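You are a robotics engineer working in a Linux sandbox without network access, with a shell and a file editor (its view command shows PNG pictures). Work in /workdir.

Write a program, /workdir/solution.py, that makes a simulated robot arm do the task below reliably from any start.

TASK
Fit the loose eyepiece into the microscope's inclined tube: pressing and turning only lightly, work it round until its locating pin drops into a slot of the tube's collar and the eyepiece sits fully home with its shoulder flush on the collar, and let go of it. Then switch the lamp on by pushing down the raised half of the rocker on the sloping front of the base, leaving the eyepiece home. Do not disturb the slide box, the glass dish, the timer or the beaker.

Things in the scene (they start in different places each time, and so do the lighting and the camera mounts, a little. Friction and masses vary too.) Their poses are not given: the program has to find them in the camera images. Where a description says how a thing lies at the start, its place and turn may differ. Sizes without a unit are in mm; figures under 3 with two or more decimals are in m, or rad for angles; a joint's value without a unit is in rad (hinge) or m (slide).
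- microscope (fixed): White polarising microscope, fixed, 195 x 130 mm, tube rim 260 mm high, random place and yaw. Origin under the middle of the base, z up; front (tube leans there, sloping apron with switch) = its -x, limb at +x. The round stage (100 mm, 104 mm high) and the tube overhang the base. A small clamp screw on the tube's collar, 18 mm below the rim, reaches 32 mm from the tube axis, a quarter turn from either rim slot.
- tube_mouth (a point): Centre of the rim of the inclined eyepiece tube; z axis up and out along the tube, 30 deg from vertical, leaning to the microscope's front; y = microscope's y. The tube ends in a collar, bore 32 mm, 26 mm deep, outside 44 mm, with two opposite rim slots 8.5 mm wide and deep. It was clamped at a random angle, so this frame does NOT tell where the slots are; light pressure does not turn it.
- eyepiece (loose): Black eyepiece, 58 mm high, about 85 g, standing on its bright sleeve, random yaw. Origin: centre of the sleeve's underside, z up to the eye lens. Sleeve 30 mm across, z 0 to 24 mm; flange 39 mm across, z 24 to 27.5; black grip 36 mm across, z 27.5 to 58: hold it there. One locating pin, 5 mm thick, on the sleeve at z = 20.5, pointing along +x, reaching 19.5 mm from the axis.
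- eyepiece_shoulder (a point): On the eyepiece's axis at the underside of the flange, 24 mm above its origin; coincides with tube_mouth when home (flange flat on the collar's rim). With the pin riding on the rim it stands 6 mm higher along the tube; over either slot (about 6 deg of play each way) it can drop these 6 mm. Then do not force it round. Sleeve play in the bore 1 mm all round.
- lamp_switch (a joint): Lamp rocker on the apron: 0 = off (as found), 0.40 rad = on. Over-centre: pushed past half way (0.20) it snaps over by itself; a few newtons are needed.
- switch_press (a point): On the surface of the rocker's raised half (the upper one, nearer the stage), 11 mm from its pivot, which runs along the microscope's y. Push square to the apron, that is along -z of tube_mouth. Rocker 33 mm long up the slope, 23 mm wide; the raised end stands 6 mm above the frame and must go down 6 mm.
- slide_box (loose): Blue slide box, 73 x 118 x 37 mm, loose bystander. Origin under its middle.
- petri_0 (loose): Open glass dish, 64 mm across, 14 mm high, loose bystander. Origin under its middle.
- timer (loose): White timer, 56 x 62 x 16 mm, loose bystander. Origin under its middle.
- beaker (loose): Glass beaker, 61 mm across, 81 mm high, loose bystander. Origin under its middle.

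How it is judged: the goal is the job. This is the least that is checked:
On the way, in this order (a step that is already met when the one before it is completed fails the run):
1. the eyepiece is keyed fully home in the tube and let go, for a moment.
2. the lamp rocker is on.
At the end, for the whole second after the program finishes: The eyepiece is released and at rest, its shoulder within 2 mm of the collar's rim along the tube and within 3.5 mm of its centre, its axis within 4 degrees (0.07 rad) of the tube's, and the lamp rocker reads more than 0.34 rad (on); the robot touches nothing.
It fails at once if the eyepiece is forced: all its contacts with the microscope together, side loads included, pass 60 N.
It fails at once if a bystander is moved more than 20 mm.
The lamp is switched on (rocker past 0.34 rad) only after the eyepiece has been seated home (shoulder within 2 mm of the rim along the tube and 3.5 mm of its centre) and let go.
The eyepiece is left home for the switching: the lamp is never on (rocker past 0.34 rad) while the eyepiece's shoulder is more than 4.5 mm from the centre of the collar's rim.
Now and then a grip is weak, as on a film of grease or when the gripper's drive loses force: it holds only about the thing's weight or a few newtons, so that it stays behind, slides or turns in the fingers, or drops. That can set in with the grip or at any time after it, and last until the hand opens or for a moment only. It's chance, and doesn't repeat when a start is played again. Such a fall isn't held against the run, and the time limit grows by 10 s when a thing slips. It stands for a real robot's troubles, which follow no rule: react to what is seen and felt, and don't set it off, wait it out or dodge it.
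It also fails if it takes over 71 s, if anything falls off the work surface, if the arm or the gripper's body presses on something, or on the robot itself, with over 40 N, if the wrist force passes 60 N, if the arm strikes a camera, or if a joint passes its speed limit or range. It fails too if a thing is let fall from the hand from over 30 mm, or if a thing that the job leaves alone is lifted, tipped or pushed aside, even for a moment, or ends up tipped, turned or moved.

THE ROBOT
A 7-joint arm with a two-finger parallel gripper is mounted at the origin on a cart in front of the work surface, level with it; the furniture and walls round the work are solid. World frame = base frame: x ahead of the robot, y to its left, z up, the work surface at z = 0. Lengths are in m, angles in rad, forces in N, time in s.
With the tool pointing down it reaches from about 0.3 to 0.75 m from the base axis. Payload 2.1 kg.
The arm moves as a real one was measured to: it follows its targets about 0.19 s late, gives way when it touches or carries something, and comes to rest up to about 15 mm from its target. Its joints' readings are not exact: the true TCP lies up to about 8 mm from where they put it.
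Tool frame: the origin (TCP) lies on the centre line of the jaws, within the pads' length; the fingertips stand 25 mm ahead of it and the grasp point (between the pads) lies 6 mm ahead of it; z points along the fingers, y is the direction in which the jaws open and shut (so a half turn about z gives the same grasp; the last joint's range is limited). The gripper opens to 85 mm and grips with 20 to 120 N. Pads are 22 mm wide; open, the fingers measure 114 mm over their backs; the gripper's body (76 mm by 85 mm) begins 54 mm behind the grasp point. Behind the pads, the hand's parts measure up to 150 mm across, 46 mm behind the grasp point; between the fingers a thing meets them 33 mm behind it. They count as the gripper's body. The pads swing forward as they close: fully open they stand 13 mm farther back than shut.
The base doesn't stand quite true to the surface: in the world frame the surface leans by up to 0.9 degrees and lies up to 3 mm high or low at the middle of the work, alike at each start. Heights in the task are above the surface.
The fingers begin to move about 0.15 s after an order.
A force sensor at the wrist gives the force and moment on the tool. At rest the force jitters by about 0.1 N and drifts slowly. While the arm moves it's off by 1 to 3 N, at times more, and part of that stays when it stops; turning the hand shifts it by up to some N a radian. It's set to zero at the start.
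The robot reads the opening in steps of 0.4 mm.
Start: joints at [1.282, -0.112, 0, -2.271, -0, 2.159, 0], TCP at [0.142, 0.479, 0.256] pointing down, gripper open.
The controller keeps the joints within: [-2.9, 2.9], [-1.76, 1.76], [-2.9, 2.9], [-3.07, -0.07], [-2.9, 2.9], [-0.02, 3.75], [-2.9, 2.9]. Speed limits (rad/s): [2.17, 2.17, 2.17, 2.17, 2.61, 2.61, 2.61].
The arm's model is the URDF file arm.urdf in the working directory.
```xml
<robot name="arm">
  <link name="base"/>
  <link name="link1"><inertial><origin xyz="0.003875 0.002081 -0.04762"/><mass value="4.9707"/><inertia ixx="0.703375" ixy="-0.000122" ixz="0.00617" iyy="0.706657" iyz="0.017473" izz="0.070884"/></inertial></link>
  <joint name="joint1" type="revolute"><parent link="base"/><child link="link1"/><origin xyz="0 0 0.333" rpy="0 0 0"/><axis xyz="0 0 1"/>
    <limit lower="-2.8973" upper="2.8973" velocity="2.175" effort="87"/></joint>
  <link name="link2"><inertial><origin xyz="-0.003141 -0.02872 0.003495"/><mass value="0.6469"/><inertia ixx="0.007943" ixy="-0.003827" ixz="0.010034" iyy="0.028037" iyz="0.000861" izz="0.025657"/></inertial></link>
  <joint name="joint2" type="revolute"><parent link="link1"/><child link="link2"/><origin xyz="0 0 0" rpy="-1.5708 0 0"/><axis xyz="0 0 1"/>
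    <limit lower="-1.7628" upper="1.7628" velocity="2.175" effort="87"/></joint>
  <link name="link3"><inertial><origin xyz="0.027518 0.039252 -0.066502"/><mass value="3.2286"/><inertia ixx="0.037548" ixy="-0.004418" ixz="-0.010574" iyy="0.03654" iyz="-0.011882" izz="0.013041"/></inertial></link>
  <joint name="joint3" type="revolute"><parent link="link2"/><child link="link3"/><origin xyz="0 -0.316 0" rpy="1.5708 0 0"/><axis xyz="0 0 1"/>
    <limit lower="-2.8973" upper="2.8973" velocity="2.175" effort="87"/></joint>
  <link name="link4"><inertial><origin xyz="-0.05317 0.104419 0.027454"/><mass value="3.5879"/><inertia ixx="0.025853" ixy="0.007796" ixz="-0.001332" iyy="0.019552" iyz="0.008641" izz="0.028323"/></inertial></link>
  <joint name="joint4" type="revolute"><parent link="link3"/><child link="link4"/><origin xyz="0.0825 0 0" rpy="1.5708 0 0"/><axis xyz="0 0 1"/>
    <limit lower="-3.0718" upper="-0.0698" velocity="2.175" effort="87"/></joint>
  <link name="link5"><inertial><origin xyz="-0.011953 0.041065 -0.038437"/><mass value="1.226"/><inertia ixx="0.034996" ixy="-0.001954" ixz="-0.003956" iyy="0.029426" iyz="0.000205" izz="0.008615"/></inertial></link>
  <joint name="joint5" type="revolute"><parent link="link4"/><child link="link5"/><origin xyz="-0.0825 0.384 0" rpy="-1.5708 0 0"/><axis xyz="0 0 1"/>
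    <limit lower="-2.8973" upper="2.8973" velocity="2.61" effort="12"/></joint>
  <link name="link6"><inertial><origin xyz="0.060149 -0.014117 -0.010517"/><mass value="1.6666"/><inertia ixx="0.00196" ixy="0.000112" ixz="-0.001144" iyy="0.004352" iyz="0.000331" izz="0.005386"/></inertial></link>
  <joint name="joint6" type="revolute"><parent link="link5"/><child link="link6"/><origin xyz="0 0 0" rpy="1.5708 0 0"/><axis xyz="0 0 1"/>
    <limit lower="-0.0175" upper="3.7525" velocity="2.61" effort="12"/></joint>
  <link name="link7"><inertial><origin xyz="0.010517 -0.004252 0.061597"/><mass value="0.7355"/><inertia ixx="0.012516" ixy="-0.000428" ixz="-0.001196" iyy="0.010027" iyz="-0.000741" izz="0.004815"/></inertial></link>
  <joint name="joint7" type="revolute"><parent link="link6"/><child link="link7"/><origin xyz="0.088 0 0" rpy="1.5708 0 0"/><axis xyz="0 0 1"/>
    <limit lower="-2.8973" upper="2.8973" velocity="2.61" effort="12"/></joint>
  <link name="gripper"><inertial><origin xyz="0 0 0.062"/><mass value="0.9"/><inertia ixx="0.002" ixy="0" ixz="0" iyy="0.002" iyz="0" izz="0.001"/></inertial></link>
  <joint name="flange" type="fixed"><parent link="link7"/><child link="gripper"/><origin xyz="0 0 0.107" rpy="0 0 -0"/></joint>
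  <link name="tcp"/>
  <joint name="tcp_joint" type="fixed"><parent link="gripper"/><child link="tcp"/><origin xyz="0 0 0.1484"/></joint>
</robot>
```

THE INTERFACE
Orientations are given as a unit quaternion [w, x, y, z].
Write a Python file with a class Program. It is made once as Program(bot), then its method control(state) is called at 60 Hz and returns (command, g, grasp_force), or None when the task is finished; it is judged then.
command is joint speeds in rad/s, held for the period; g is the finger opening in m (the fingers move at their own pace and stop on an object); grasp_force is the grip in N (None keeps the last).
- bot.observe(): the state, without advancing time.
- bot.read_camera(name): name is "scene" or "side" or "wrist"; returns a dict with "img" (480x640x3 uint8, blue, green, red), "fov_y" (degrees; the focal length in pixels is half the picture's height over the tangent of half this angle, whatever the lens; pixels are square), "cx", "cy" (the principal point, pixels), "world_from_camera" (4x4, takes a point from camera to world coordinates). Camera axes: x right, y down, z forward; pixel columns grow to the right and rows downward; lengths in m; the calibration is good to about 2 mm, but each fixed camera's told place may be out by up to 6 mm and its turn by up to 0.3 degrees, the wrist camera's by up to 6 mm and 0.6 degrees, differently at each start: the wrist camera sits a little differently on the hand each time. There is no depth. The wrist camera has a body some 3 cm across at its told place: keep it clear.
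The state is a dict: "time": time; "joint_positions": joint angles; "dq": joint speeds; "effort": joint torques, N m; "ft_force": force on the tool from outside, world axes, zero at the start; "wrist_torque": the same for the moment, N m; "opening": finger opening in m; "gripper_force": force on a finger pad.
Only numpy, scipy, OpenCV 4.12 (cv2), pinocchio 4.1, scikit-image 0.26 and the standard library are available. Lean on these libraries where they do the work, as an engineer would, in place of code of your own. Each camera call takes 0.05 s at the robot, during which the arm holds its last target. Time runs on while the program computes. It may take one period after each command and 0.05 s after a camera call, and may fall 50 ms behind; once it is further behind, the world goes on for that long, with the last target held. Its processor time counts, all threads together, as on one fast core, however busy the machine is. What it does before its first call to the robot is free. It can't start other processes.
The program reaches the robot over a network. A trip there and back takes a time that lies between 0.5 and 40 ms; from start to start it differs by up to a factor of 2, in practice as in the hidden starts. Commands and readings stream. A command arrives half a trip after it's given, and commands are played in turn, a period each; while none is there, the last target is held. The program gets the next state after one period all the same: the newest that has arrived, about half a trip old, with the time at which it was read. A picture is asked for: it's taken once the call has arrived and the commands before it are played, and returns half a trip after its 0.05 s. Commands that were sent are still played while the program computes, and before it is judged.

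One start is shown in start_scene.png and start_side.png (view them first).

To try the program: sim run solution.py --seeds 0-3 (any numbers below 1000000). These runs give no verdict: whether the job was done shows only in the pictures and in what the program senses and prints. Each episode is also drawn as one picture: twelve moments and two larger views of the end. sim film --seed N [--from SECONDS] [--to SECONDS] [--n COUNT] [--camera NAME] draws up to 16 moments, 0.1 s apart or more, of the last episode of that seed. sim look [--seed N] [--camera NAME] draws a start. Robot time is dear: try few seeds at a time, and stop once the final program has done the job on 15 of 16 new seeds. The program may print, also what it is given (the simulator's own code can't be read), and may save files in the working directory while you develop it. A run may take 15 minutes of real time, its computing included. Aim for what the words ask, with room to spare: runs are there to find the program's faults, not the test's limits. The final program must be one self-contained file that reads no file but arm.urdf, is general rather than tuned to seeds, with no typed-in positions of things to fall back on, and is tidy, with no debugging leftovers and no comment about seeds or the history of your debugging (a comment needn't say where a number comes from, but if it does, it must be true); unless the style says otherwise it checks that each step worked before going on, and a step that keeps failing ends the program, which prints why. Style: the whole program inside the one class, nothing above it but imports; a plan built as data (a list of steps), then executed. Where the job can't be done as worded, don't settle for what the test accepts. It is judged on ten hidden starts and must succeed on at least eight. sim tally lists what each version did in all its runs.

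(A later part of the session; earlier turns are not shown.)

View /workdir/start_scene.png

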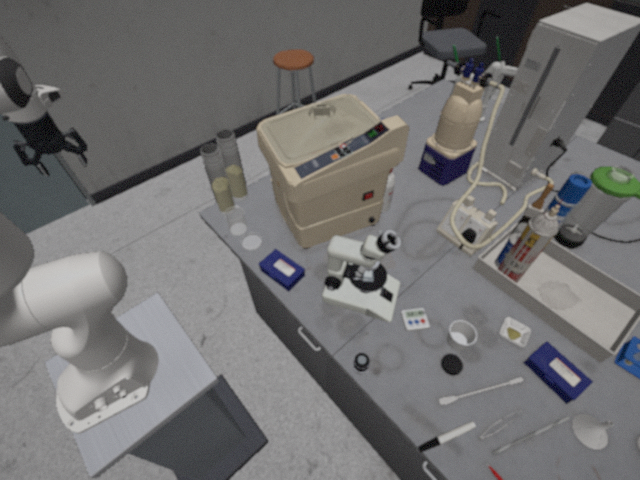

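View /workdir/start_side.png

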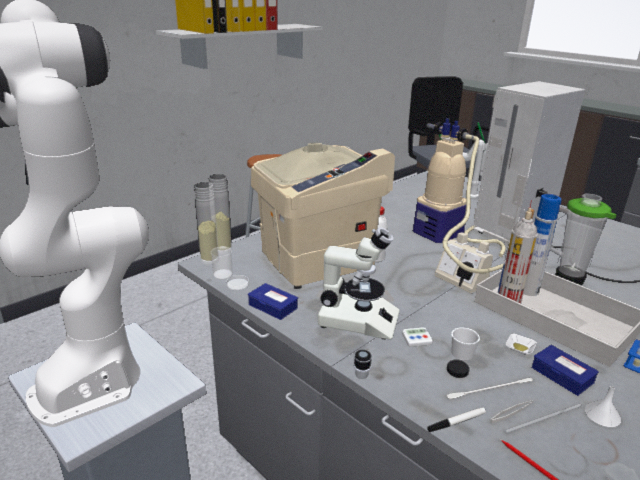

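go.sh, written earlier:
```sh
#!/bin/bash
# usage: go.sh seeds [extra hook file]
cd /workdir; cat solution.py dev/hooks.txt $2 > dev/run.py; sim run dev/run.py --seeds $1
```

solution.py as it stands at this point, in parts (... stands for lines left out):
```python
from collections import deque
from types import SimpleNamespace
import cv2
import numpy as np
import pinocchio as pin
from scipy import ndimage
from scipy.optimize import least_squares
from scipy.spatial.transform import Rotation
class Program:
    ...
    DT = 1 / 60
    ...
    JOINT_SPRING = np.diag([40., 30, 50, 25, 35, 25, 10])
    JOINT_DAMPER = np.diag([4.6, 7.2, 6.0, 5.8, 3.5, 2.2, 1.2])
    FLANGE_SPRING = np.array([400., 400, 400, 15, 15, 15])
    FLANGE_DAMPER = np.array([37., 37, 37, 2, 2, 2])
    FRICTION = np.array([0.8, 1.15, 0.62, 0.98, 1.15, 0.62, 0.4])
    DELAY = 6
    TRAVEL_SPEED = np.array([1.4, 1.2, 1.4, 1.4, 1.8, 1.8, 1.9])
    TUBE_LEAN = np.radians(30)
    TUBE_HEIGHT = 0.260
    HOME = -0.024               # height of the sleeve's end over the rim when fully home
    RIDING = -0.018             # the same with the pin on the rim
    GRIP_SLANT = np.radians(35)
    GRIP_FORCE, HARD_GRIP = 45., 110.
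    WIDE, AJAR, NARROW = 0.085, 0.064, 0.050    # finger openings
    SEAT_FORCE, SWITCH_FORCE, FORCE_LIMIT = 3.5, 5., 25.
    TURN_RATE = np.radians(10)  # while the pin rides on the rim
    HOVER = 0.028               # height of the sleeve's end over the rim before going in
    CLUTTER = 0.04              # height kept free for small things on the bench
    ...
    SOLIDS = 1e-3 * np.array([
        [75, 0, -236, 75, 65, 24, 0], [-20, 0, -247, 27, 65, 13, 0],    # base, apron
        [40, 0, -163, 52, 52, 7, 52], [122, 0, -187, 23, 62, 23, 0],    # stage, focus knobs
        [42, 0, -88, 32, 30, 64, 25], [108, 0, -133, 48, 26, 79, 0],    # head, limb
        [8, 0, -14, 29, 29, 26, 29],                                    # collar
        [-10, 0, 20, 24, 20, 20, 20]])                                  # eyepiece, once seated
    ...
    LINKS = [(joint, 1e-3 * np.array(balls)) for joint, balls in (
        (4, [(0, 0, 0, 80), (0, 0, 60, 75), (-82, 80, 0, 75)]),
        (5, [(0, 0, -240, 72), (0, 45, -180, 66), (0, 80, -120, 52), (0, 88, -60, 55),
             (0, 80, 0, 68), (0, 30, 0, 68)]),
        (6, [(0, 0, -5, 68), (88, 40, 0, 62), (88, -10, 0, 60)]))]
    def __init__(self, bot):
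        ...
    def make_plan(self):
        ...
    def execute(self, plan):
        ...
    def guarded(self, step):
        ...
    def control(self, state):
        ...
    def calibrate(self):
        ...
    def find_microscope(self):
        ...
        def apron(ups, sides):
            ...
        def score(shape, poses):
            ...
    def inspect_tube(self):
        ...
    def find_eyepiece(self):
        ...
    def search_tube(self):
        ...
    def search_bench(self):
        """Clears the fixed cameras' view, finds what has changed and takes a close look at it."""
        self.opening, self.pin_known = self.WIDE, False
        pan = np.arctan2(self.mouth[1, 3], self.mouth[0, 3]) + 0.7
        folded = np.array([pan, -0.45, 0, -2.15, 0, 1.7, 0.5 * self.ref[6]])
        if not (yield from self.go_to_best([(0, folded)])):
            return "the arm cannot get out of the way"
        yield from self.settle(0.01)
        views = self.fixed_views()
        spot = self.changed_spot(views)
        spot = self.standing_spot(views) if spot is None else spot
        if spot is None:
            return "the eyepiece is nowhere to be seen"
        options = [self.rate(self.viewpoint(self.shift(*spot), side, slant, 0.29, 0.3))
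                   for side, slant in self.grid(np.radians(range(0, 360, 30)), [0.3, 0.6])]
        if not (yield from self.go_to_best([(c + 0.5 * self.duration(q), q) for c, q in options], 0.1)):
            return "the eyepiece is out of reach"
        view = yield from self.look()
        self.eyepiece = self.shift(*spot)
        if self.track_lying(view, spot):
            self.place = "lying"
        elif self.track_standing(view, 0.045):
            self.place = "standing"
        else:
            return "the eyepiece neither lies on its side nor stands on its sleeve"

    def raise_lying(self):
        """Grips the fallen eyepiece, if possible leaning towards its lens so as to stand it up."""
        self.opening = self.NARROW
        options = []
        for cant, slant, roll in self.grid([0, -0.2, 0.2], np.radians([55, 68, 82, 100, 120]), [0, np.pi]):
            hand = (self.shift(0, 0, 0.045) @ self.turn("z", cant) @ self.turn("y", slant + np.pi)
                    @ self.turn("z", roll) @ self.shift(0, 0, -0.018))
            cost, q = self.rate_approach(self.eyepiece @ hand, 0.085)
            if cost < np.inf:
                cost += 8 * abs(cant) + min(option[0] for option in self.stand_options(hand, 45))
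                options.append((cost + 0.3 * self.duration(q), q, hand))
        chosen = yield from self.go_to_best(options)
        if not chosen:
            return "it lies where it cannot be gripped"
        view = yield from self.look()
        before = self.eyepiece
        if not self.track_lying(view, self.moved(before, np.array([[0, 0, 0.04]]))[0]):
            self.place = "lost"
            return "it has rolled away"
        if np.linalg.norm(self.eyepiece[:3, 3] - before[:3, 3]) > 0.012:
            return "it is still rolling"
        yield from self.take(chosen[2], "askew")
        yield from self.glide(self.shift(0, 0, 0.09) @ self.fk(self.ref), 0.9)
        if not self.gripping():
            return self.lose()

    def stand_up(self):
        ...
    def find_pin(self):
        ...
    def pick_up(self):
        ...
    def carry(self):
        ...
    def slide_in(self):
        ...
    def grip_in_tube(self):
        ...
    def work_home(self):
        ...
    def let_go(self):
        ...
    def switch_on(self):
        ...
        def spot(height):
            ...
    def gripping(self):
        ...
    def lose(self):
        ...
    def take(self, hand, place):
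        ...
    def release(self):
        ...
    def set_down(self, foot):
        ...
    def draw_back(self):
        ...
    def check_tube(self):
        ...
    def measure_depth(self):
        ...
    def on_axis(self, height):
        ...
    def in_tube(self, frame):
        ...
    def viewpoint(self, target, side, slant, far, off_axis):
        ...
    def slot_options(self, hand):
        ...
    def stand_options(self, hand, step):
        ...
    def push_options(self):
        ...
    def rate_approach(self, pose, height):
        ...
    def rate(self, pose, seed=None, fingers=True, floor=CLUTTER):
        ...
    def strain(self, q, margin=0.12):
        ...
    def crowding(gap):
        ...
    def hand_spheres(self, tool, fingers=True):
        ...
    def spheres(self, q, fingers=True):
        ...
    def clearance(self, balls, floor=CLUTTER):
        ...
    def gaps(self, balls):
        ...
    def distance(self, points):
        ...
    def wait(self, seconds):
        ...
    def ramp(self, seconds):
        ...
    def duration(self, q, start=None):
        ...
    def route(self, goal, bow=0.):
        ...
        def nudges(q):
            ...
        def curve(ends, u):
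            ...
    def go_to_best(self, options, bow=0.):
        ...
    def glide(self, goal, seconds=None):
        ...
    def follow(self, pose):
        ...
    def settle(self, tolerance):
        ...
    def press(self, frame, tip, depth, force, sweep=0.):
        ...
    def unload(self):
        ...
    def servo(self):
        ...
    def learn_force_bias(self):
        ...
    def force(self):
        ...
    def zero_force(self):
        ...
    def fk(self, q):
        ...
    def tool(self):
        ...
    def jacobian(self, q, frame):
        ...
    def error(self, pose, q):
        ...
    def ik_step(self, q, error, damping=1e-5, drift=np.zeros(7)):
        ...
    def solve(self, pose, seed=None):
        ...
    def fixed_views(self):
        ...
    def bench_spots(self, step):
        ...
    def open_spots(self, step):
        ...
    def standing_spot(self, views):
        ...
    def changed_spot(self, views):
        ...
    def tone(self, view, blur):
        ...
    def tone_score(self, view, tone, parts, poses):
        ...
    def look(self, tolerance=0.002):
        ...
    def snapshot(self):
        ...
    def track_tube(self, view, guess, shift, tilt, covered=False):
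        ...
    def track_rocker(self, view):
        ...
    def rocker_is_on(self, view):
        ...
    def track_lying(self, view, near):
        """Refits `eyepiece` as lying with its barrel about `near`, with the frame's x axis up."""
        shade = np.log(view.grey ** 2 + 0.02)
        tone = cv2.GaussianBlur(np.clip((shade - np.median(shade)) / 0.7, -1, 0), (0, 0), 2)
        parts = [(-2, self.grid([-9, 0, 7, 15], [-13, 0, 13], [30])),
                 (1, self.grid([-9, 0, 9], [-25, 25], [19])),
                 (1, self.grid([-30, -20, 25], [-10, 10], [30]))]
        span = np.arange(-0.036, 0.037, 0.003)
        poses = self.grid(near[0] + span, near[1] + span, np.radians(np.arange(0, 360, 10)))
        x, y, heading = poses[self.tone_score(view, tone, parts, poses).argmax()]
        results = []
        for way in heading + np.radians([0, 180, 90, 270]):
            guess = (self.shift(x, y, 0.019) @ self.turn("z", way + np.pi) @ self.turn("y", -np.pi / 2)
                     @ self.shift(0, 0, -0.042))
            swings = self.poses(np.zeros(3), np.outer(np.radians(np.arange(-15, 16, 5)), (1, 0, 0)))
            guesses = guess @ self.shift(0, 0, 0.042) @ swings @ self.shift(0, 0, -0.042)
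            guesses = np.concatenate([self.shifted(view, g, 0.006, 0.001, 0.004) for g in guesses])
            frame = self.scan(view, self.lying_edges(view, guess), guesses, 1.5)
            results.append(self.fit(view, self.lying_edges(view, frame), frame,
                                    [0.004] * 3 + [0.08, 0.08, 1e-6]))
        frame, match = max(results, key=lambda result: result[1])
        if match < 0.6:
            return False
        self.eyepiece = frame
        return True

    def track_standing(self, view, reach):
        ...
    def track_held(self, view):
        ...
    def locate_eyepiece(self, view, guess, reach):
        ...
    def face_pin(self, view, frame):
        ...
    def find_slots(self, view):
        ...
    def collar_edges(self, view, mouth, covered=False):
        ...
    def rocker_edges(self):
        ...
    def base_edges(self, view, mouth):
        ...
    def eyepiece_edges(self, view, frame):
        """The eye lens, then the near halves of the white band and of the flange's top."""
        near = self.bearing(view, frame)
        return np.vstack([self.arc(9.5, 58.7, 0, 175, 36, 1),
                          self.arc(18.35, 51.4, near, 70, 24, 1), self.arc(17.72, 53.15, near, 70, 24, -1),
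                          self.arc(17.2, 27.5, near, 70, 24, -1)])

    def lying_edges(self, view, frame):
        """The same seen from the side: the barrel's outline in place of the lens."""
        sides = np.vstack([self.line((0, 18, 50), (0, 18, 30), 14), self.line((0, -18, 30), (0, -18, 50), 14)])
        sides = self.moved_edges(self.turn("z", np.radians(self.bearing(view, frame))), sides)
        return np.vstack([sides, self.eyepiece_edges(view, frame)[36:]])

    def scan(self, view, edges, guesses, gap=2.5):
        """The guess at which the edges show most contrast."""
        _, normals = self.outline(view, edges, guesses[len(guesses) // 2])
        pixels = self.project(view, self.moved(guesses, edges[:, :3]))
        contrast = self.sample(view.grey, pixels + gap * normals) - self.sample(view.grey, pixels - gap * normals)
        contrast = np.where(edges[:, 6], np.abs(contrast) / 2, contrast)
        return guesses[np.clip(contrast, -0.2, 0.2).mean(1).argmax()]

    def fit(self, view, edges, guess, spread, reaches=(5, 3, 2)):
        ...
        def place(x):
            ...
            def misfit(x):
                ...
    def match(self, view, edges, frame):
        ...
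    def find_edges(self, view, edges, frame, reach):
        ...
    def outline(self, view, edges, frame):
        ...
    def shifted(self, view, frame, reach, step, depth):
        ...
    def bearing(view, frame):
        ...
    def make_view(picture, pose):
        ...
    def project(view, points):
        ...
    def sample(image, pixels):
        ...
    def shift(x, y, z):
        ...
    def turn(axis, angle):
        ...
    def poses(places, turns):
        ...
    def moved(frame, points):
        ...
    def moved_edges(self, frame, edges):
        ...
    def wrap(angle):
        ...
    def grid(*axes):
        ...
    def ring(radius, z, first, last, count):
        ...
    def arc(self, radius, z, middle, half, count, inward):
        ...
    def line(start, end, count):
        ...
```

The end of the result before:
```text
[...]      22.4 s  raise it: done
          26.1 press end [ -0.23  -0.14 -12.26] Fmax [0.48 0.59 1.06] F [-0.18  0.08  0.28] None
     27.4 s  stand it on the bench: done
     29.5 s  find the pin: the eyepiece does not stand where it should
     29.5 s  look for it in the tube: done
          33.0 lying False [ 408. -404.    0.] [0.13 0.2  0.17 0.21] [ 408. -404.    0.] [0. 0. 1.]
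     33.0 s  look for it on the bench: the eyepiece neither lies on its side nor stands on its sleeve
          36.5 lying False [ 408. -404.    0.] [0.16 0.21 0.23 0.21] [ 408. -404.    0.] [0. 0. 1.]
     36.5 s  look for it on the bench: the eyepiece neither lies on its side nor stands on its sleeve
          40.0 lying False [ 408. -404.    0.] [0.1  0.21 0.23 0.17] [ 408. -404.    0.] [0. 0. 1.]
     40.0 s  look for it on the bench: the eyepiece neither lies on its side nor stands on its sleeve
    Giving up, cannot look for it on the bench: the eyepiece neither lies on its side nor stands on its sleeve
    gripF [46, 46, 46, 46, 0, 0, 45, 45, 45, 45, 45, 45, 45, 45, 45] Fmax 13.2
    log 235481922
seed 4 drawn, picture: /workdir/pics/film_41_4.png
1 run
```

```bash
cd /workdir; cat dev/show.py; python3 dev/show.py 235481922 14 30; sim film --seed 4 --from 19.5 --to 30 --n 16 --camera side
```

```text
import sys
from vis import *
D=pickle.load(open(glob.glob(f'/workdir/data/run_{sys.argv[1]}*')[0],'rb'));L=D['log'];out=[]
for i,v in enumerate(D['views']):
    if i<3: continue
    im=v['img'].copy()
    for n,E,T,m,who in D['fits']:
        if n==i:
            for u in pj(K(v),np.linalg.inv(v['pose'])@T,E[:,:3]):
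                if abs(u).max()<2000: cv2.circle(im,tuple(np.round(u).astype(int)),0,(0,0,255),-1)
    cv2.putText(im,'%d t=%.1f'%(i,v['t']),(5,20),0,.7,(0,0,255),2);out.append(im[:,60:580])
montage(out,4)
t0,t1=(float(sys.argv[2]),float(sys.argv[3])) if len(sys.argv)>2 else (0,99)
L=[l for l in L if t0<=l['time']<=t1 and l['mouth'] is not None]
g=lambda k:np.array([l[k] for l in L]);t=g('time');q=g('joint_positions');r=g('ref')
E=np.array([l['mouth'][:3,:3].T@(fk(a)-fk(b))[:3]@[0,0,.04,1] for l,a,b in zip(L[6:],q[6:],r[:-6])])*1e3
P=np.array([(np.linalg.inv(l['mouth'])@fk(l['joint_positions'])@l['held'])[:3,3]*1e3 if l['held'] is not None else [0,0,0] for l in L])
plot(t[6:],{'err':np.clip(E,-6,6),'pos':np.clip(P[6:],-30,10),'F':np.array([l['F']@l['mouth'][:3,:3] for l in L])[6:],'M':g('wrist_torque')[6:],'cmd':g('cmd')[6:],'open':np.c_[g('opening')*1e3,g('gripper_force')][6:]},H=200)
picture: /workdir/pics/part_3_4.png
```

View /tmp/m.png

View /workdir/pics/part_3_4.png

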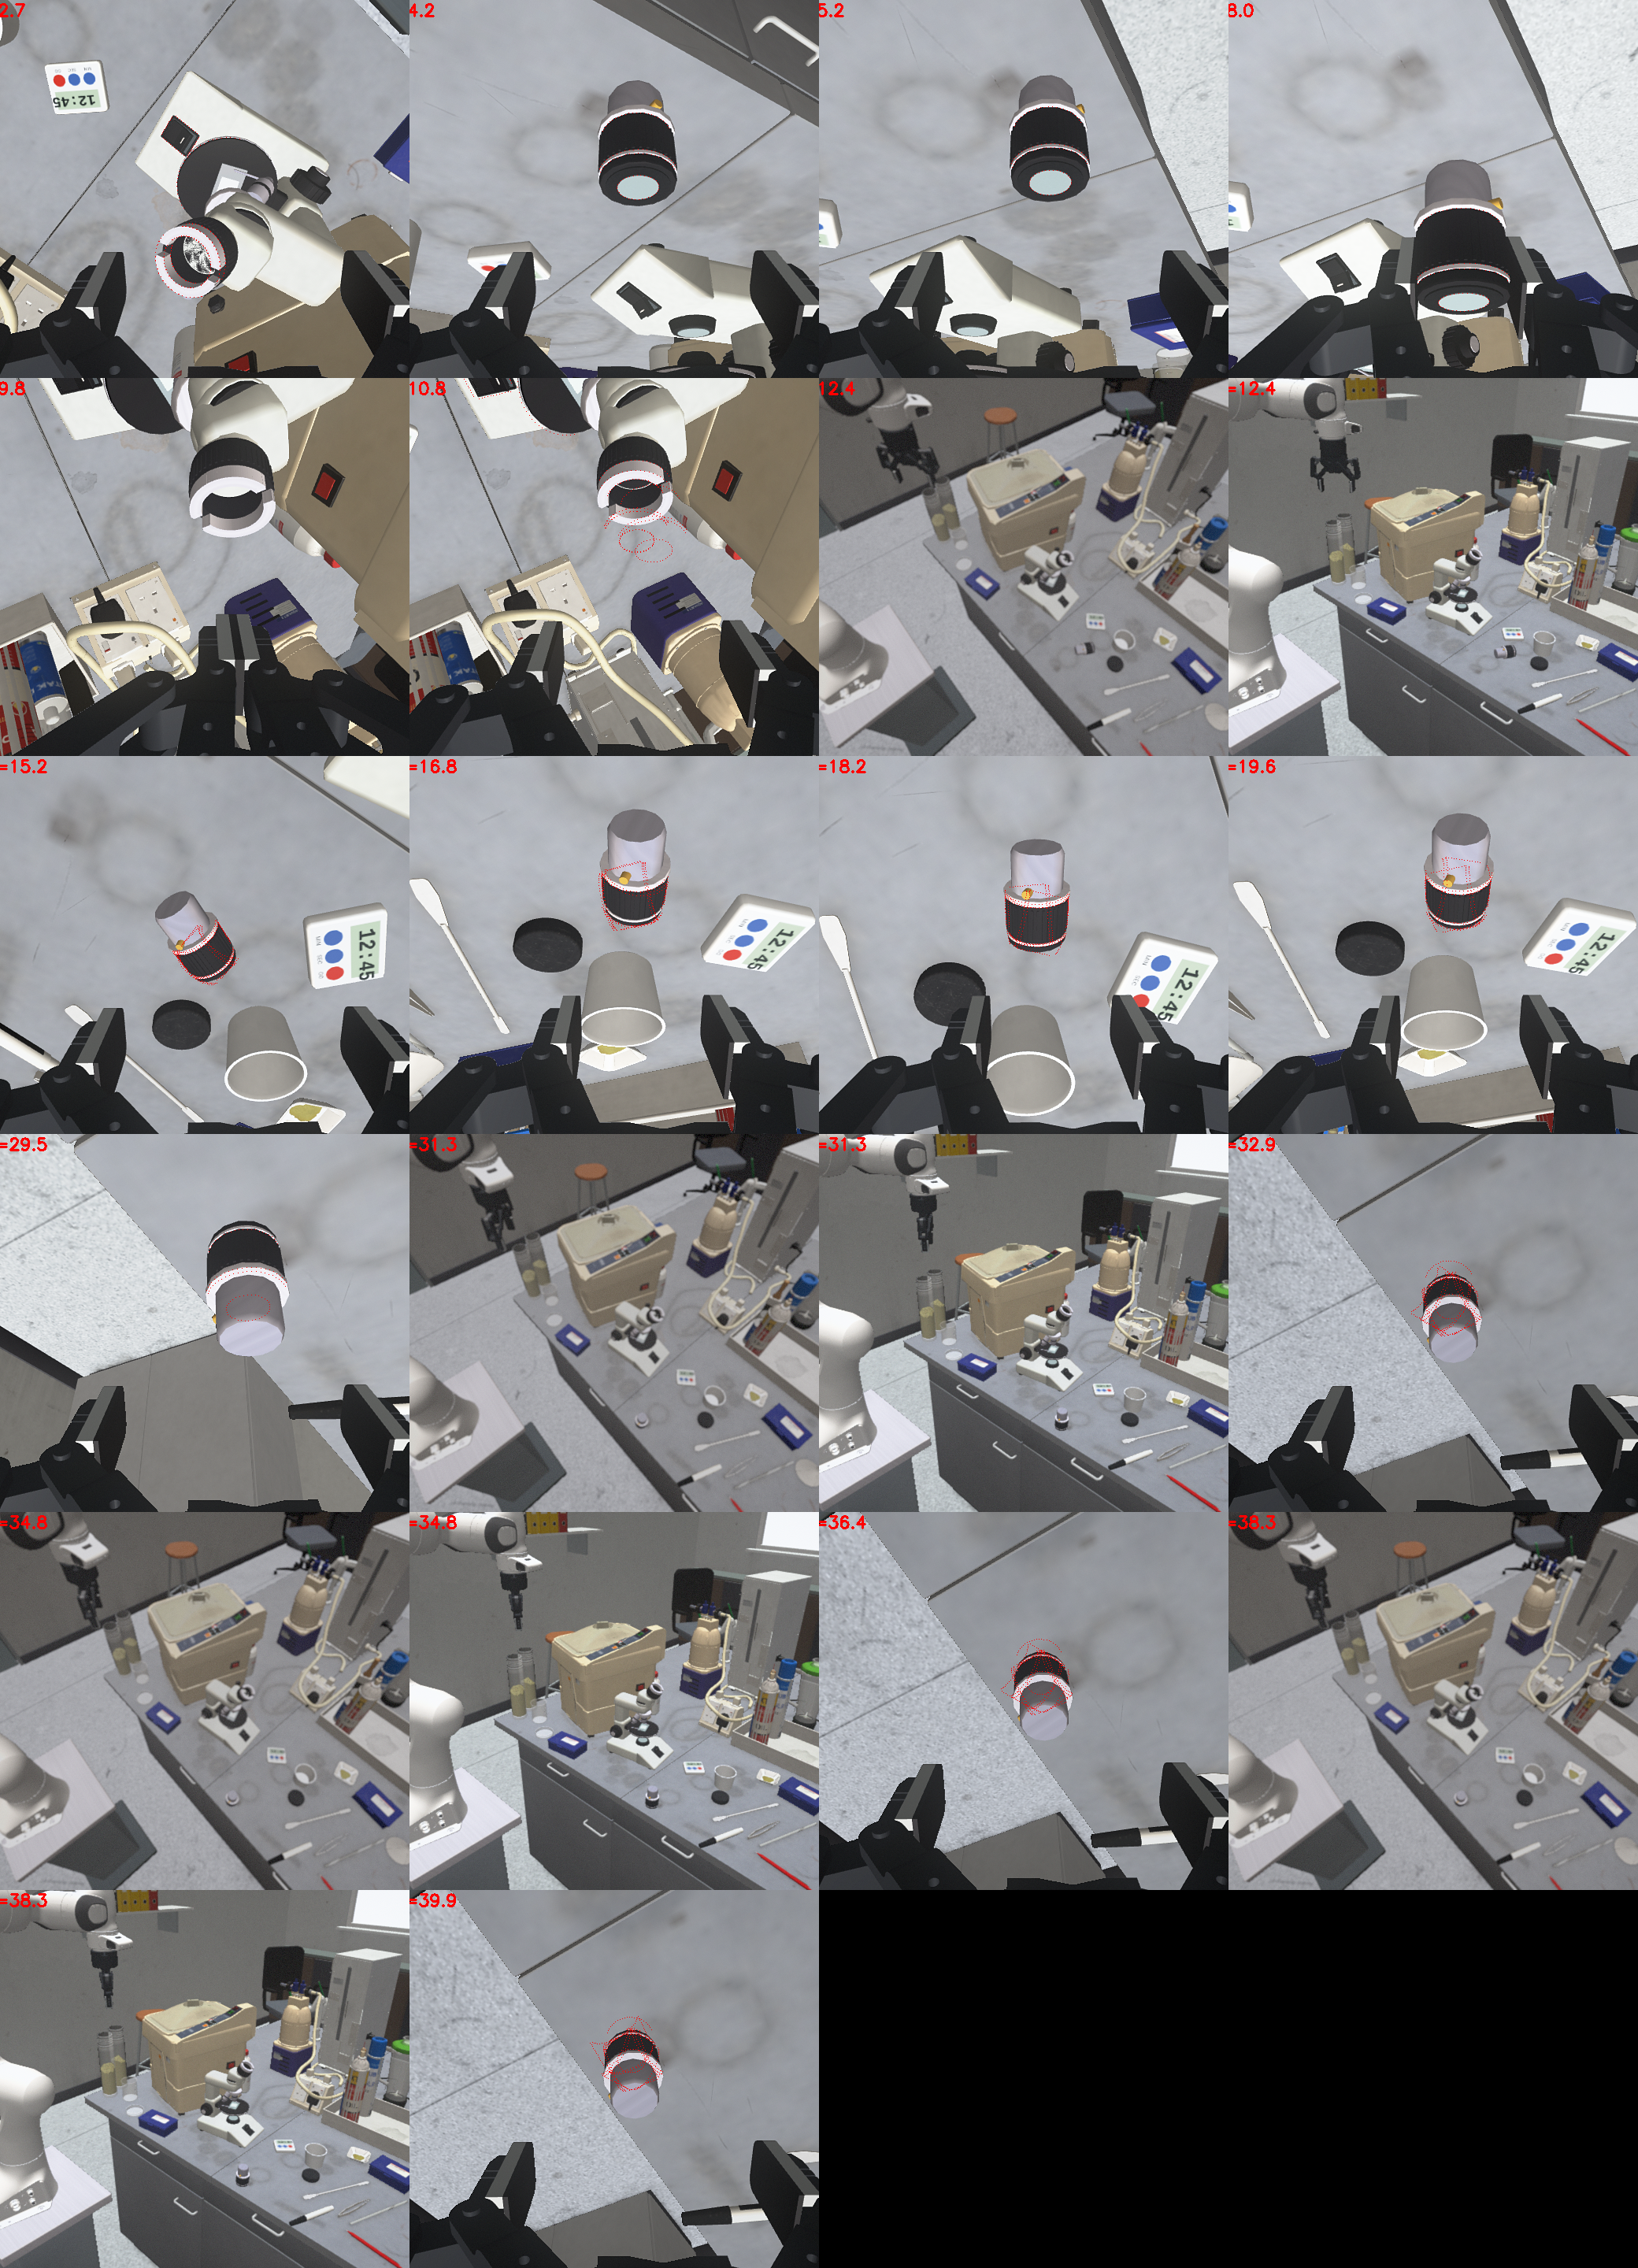

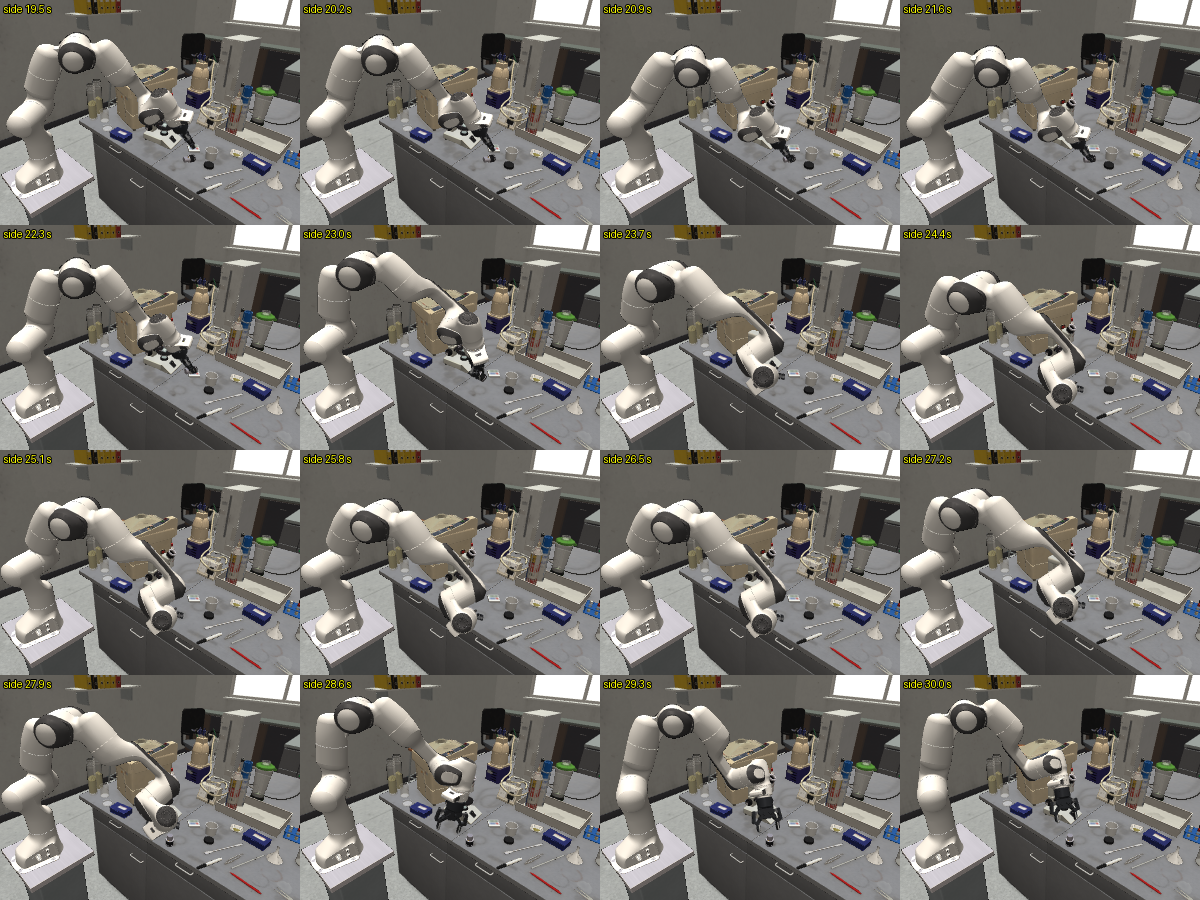

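```bash
cd /workdir/dev; cat t10.py | head -40; cat > t15.py <<'E'
from t10 import *
import glob,pickle
p,_=boot(starts()[0])
for f in sorted(glob.glob('/workdir/data/run_*.pkl')):
    D=pickle.load(open(f,'rb'))
    ns=sorted({n for n,E,T,m,who in D['fits'] if who=='track_lying'})
    for n in ns:
        v=D['views'][n];view=p.make_view(v,v['pose'])
        T=[T for k,E,T,m,who in D['fits'] if k==n and who=='track_lying'][0]
        near=p.moved(T,np.array([[0,0,.04]]))[0]
        ms=[];fit=solution.Program.fit
        def ff(*a,**k):
            r=fit(p,*a,**k);ms.append(round(r[1],2));return r
        p.fit=ff;p.eyepiece=np.eye(4);t=time.process_time()
        r=p.track_lying(view,near);print(f[-13:],n,r,ms,np.round(p.eyepiece[:3,3]*1e3,1),np.round(p.eyepiece[:3,2],2),round(time.process_time()-t,2))
        if r:
            im=v['img'].copy();E=p.lying_edges(view,p.eyepiece);u=p.project(view,p.moved(p.eyepiece,E[:,:3]));c=u.mean(0).astype(int)
            im=cv2.resize(im,None,fx=3,fy=3)
            for a in u: cv2.circle(im,tuple(np.round(a*3+1).astype(int)),1,(0,0,255),-1)
            im=cv2.copyMakeBorder(im,300,300,300,300,0);globals().setdefault('out',[]).append(im[c[1]*3:c[1]*3+600,c[0]*3:c[0]*3+600])
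cv2.imwrite('/tmp/m.png',np.hstack(out))
E
python3 - <<'E'
exec(open('/workdir/dev/ed.py').read())
sect('    def lying_edges','    def scan','''    def lying_edges(self, view, frame):
        """The same seen from the side: the outline of barrel and sleeve in place of the lens."""
        barrel = np.vstack([self.line((0, 18, 50), (0, 18, 30), 14), self.line((0, -18, 30), (0, -18, 50), 14)])
        sleeve = np.vstack([self.line((0, y, 4), (0, y, 17), 14) for y in (-15, 15)])
        sleeve[:, 6] = 1
        sides = self.moved_edges(self.turn("z", np.radians(self.bearing(view, frame))), np.vstack([barrel, sleeve]))
        return np.vstack([sides, self.eyepiece_edges(view, frame)[36:]])

''')
save()
E
python3 t15.py
```

```text
import os,sys;os.chdir('/workdir');sys.path.insert(0,'/workdir')
from vis import *
import time,solution
class Bot:
    def __init__(s,x): s.x=x
    def read_camera(s,n): return s.x[n]
def drain(g):
    try:
        while 1: next(g)
    except StopIteration as e: return e.value
def boot(x):
    p=solution.Program(Bot(x));p.state=x['state'];p.ref=x['state']['joint_positions'];T=[]
    for f in (p.calibrate,p.find_microscope,p.find_eyepiece):
        t=time.process_time();r=drain(f());T.append(round(time.process_time()-t,2));assert r is None,r
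    return p,T
if __name__=='__main__':
  S=starts()
  for x in S:
    p,T=boot(x);print(T,p.mouth[:3,3],np.degrees(np.arctan2(-p.mouth[0,1],p.mouth[1,1])).round(1),p.eyepiece[:2,3],(np.linalg.inv(p.told_mount)@p.mount)[:3,3]*1e3)
  p,_=boot(S[1]);print(np.allclose(pin.crba(p.model,p.data,p.ref),pin.crba(p.model,p.data,p.ref).T))
  def view(c):
    tool=c['world_from_camera']@np.linalg.inv(p.told_mount);v=p.make_view(c,tool@p.mount);v.tool=tool;return v
  A=pickle.load(open('data/ex1.pkl','rb'))['pics'][3:];B=[c for c in pickle.load(open('data/ex2.pkl','rb'))['pics'][3:] if c['name']=='wrist']
  M=Tr(.5865,-.2723,.2565)@Rz(np.radians(95))@Ry(-np.pi/6)@se3([0,0,0,.02,0,0])
  for c in A[2:5]+[B[i] for i in(5,6,7,8,10,11)]:
    v=view(c);m=p.scan(v,p.collar_edges(v,M),p.shifted(v,M,.009,.0007,.004));ok=p.track_tube(v,m,.02,.3)
    print(c['tag'],ok,p.mouth[:3,3],p.mouth[:3,2],np.degrees(p.slot_angle(v,np.radians(np.arange(0,180,.5)))))
  for c in A[7:]+B[:4]:
    v=view(c);p.eyepiece=Tr(.505,-.497,0);p.pin_known=False;t=time.process_time();ok=p.track_standing(v,.025);print(c['tag'],ok,p.pin_known,p.eyepiece[:3,3],np.degrees(np.arctan2(p.eyepiece[1,0],p.eyepiece[0,0])).round(1),round(time.process_time()-t,2))
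  p.held=np.linalg.inv(B and view(B[3]).tool)@p.eyepiece;h=p.held
  for c in B[4:10]:
    p.held=h;ok=p.track_held(view(c));print(c['tag'],ok,np.degrees(pin.log3((np.linalg.inv(h)@p.held)[:3,:3])))
226443643.pkl 11 True [np.float64(0.19), np.float64(0.3), np.float64(0.48), np.float64(0.88)] [ 471.4 -309.5   22.6] [ 0.41  0.91 -0.04] 0.56
235481922.pkl 11 True [np.float64(0.41), np.float64(0.69), np.float64(0.16), np.float64(0.17)] [ 523.5 -418.1   15.4] [ 0.86 -0.5  -0.04] 0.51
235481922.pkl 12 True [np.float64(0.66), np.float64(0.72), np.float64(0.18), np.float64(0.19)] [ 585.  -449.2   22.3] [-0.86  0.51  0.06] 0.54
235481922.pkl 13 True [np.float64(0.64), np.float64(0.61), np.float64(0.18), np.float64(0.21)] [ 520.7 -414.2   20.8] [ 0.84 -0.53 -0.07] 0.53
235481922.pkl 14 True [np.float64(0.66), np.float64(0.7), np.float64(0.18), np.float64(0.19)] [ 584.9 -449.4   22.5] [-0.86  0.5   0.05] 0.54
235481922.pkl 18 False [np.float64(0.22), np.float64(0.09), np.float64(0.17), np.float64(0.17)] [0. 0. 0.] [0. 0. 1.] 0.56
235481922.pkl 21 False [np.float64(0.19), np.float64(0.14), np.float64(0.13), np.float64(0.18)] [0. 0. 0.] [0. 0. 1.] 0.53
235481922.pkl 24 False [np.float64(0.2), np.float64(0.09), np.float64(0.2), np.float64(0.18)] [0. 0. 0.] [0. 0. 1.] 0.55
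```

View /tmp/m.png

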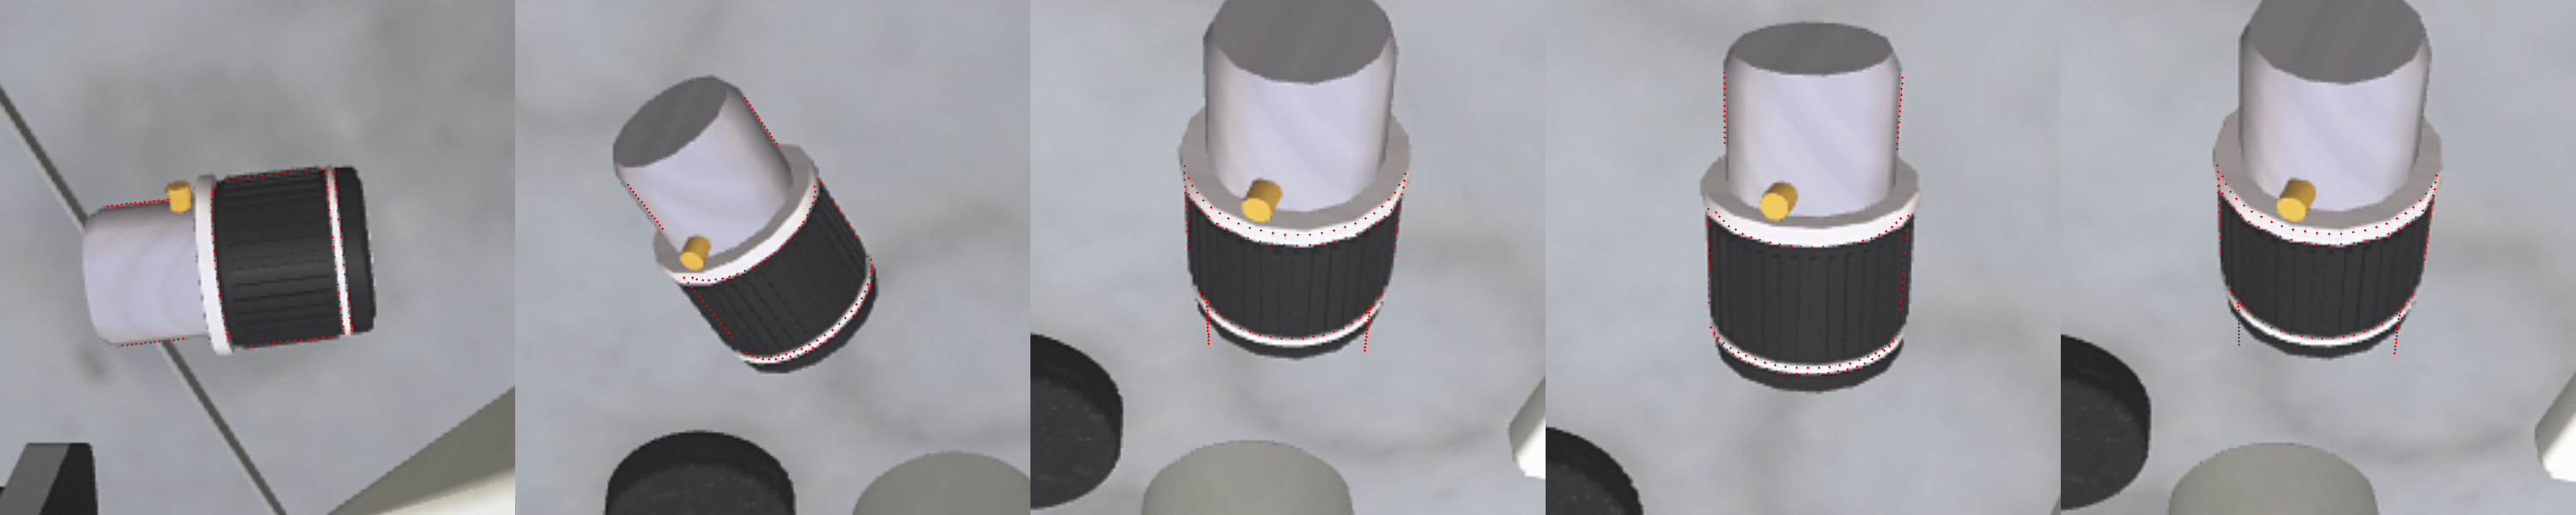

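```bash
cd /workdir/dev; python3 - <<'E'
exec(open('/workdir/dev/ed.py').read())
sect('    def lying_edges','    def scan','''    def lying_edges(self, view, frame):
        """The same from the side: the outline of barrel and sleeve in place of the lens."""
        near = self.bearing(view, frame)
        sides = np.vstack([self.line((0, 18, 50), (0, 18, 32), 14), self.line((0, -18, 32), (0, -18, 50), 14),
                           self.line((0, 15, 5), (0, 15, 15), 10), self.line((0, -15, 5), (0, -15, 15), 10)])
        sides[28:, 6] = 1
        from_below = (np.linalg.inv(frame) @ view.pose)[2, 3] < 0.0275
        return np.vstack([self.moved_edges(self.turn("z", np.radians(near)), sides),
                          self.eyepiece_edges(view, frame)[36:84],
                          self.arc(19.5 if from_below else 17.2, 27.5, near, 70, 24, -1)])

''')
rep('''            results.append(self.fit(view, self.lying_edges(view, frame), frame,
                                    [0.004] * 3 + [0.08, 0.08, 1e-6]))
''','''            frame, match = self.fit(view, self.lying_edges(view, frame), frame,
                                    [0.004] * 3 + [0.08, 0.08, 1e-6])
            cap = self.moved(frame, self.arc(17.5, 55.5, self.bearing(view, frame), 40, 9, 0)[:, :3])
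            black_cap = np.median(self.sample(shade, self.project(view, cap)[None])) < np.median(shade) - 0.7
            results.append((frame, match * black_cap))
''')
save()
E
sed -i 's/ms.append(round(r\[1\],2))/ms.append(float(round(r[1],2)))/' t15.py; python3 t15.py
```

View /tmp/m.png

```text
226443643.pkl 11 True [0.19, 0.18, 0.49, 0.82] [ 471.3 -309.4   23.3] [ 0.41  0.91 -0.04] 0.65
235481922.pkl 11 True [0.43, 0.77, 0.2, 0.2] [ 518.9 -412.4   23.7] [ 0.86 -0.51 -0.01] 0.61
235481922.pkl 12 True [0.65, 0.73, 0.2, 0.23] [ 521.1 -410.7   20.8] [ 0.85 -0.53 -0.03] 0.63
235481922.pkl 13 True [0.75, 0.62, 0.22, 0.25] [ 519.7 -414.    20.4] [ 0.86 -0.5  -0.02] 0.64
235481922.pkl 14 True [0.66, 0.72, 0.19, 0.2] [ 521.1 -411.    20.7] [ 0.85 -0.53 -0.03] 0.83
235481922.pkl 18 False [0.24, 0.12, 0.21, 0.2] [0. 0. 0.] [0. 0. 1.] 0.83
235481922.pkl 21 False [0.2, 0.13, 0.18, 0.21] [0. 0. 0.] [0. 0. 1.] 0.79
235481922.pkl 24 False [0.27, 0.08, 0.22, 0.2] [0. 0. 0.] [0. 0. 1.] 0.63
```

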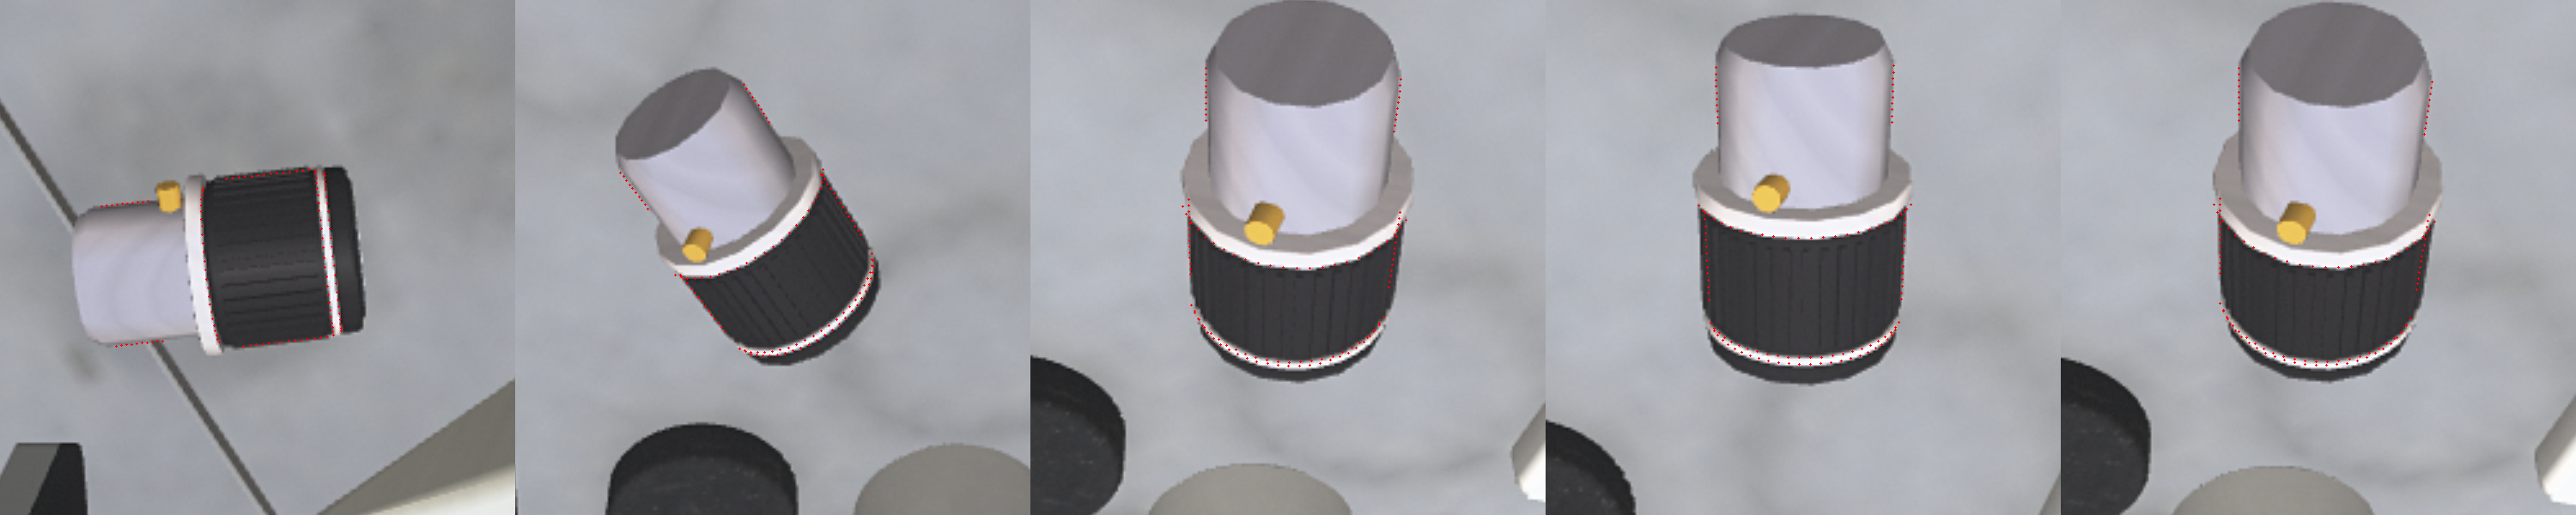

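```bash
cd /workdir; python3 - <<'E'
exec(open('/workdir/dev/ed.py').read())
rep('''key=lambda result: result[1])
        if match < 0.6:''','''key=lambda result: result[1])
        if match < 0.5:''')
save()
E
sed -i 's/WINDOW=(0,1.0)/WINDOW=(0.1,0.4)/' dev/drop.txt; dev/go.sh 4,17 dev/drop.txt | grep -v 'tube True'
```

```text
seed 4: ran (15.32 s, 0.5 s of it while the program computed)
  peaks (forces smoothed over 0.04 s; joint_speed as a share of its limit): {'wrist_N': 3.64, 'joint_speed': 0.71}
  printed:
      0.0 s  calibrate the wrist camera: done
      0.1 s  find the microscope: done
          2.8 slots 18.5 peak 0.83 second 0.13 -> 18.5
      2.8 s  inspect the tube: done
      2.9 s  find the eyepiece: done
      4.2 s  find the pin: done
          8.0 held [0.77 0.43 1.46] pitch 0.4 pinbear 63.6 m 0.99
      8.0 s  pick it up: done
          8.0 drop at 8.123024387061923
      9.8 s  carry it to the tube: the eyepiece has got away
     10.8 s  look for it in the tube: done
     12.4 s  look for it on the bench: the eyepiece is nowhere to be seen
     13.2 s  look for it on the bench: the eyepiece is nowhere to be seen
     13.8 s  look for it on the bench: the eyepiece is nowhere to be seen
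    Giving up, cannot look for it on the bench: the eyepiece is nowhere to be seen
    gripF [46, 46, 46, 0, 0, 0] Fmax 13.5
    log 479474377
seed 17: ran (65.63 s, 2.16 s of it while the program computed)
  peaks (forces smoothed over 0.04 s; joint_speed as a share of its limit): {'wrist_N': 7.04, 'joint_speed': 0.72}
  printed:
      0.0 s  calibrate the wrist camera: done
      0.1 s  find the microscope: done
          2.9 slots 131.0 peak 0.77 second 0.17 -> -49.0
      2.9 s  inspect the tube: done
      2.9 s  find the eyepiece: done
      9.2 s  find the pin: done
          14.3 held [-0.19  0.46  0.87] pitch 0.2 pinbear 52.8 m 0.98
     14.3 s  pick it up: done
          14.3 drop at 14.641015540087249
     16.6 s  carry it to the tube: the eyepiece has got away
     17.6 s  look for it in the tube: done
          20.9 lying True [ 412. -332.    0.] [0.29 0.82 0.36 0.31] [ 449.39 -340.34   23.63] [-0.97  0.23 -0.02]
     20.9 s  look for it on the bench: done
          24.1 lying False [ 410.45 -331.23   23.03] [0.16 0.22 0.21 0.19] [ 449.39 -340.34   23.63] [-0.97  0.23 -0.02]
     24.1 s  raise it: it has rolled away
     24.1 s  look for it in the tube: done
          27.5 lying True [ 412. -332.    0.] [0.43 0.36 1.   0.53] [ 446.19 -340.92   24.08] [-0.97  0.24  0.03]
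     27.5 s  look for it on the bench: done
          29.4 lying True [ 407.36 -331.39   25.26] [0.19 0.71 0.17 0.21] [ 449.16 -339.8    20.13] [-0.97  0.24  0.01]
     32.3 s  raise it: the eyepiece has got away
     32.3 s  look for it in the tube: done
          35.4 lying True [ 400. -324.    0.] [0.36 0.41 0.99 0.57] [ 431.62 -339.73   24.49] [-0.97  0.25  0.01]
     35.4 s  look for it on the bench: done
          37.4 lying True [ 392.93 -329.56   25.06] [0.83 0.47 0.2  0.33] [ 430.77 -336.79   24.5 ] [-0.97  0.24  0.02]
     40.2 s  raise it: done
          43.7 press end [ 0.48 -0.73  3.75] Fmax [1.28 0.66 6.39] F [-0.16 -0.34  5.52] None
     44.9 s  stand it on the bench: done
     46.9 s  find the pin: done
          50.5 held [-0.68  0.52  0.69] pitch 0.2 pinbear 73.3 m 0.98
     50.5 s  pick it up: done
          52.3 held [-0.68  0.51  0.77] pitch 0.2 pinbear 73.3 m 0.98
          52.3 slots 131.5 peak 0.59 second 0.08 -> -48.5
     52.3 s  carry it to the tube: done
          53.3 held [-0.66  0.5   0.8 ] pitch 0.2 pinbear 73.8 m 0.98
          55.7 press end [ -0.55   0.01 -23.86] Fmax [0.89 0.6  4.06] F [0.16 0.55 4.06] None
          55.9 held [-0.73  0.53  0.7 ] pitch 0.4 pinbear 73.8 m 0.97
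     55.9 s  slide it in: done
     55.9 s  work it home: done
          57.3 in tube [ -1.18   0.12 -23.52] tilt 0.5 m 0.99
     57.3 s  let go: done
          60.1 rocker True [ 3.67 -1.56 -8.57] m 0.94 on False
          62.7 press end [0.76 0.11 6.61] Fmax [1.91 3.4  7.16] F [0.54 1.68 6.24] None
          64.2 rocker True [ 0.03 -0.01  0.44] m 0.94 on True
     64.2 s  switch the lamp on: done
    gripF [47, 47, 47, 48, 0, 0, 0, 29, 0, 45, 45, 45, 45, 45, 45, 45, 45, 45, 46, 46, 46, 46, 46, 46, 46, 46, 46, 46, 46, 46] Fmax 17.8
    log 118217308
seed 4 drawn, picture: /workdir/pics/film_43_4.png
seed 17 drawn, picture: /workdir/pics/film_43_17.png
2 run
```

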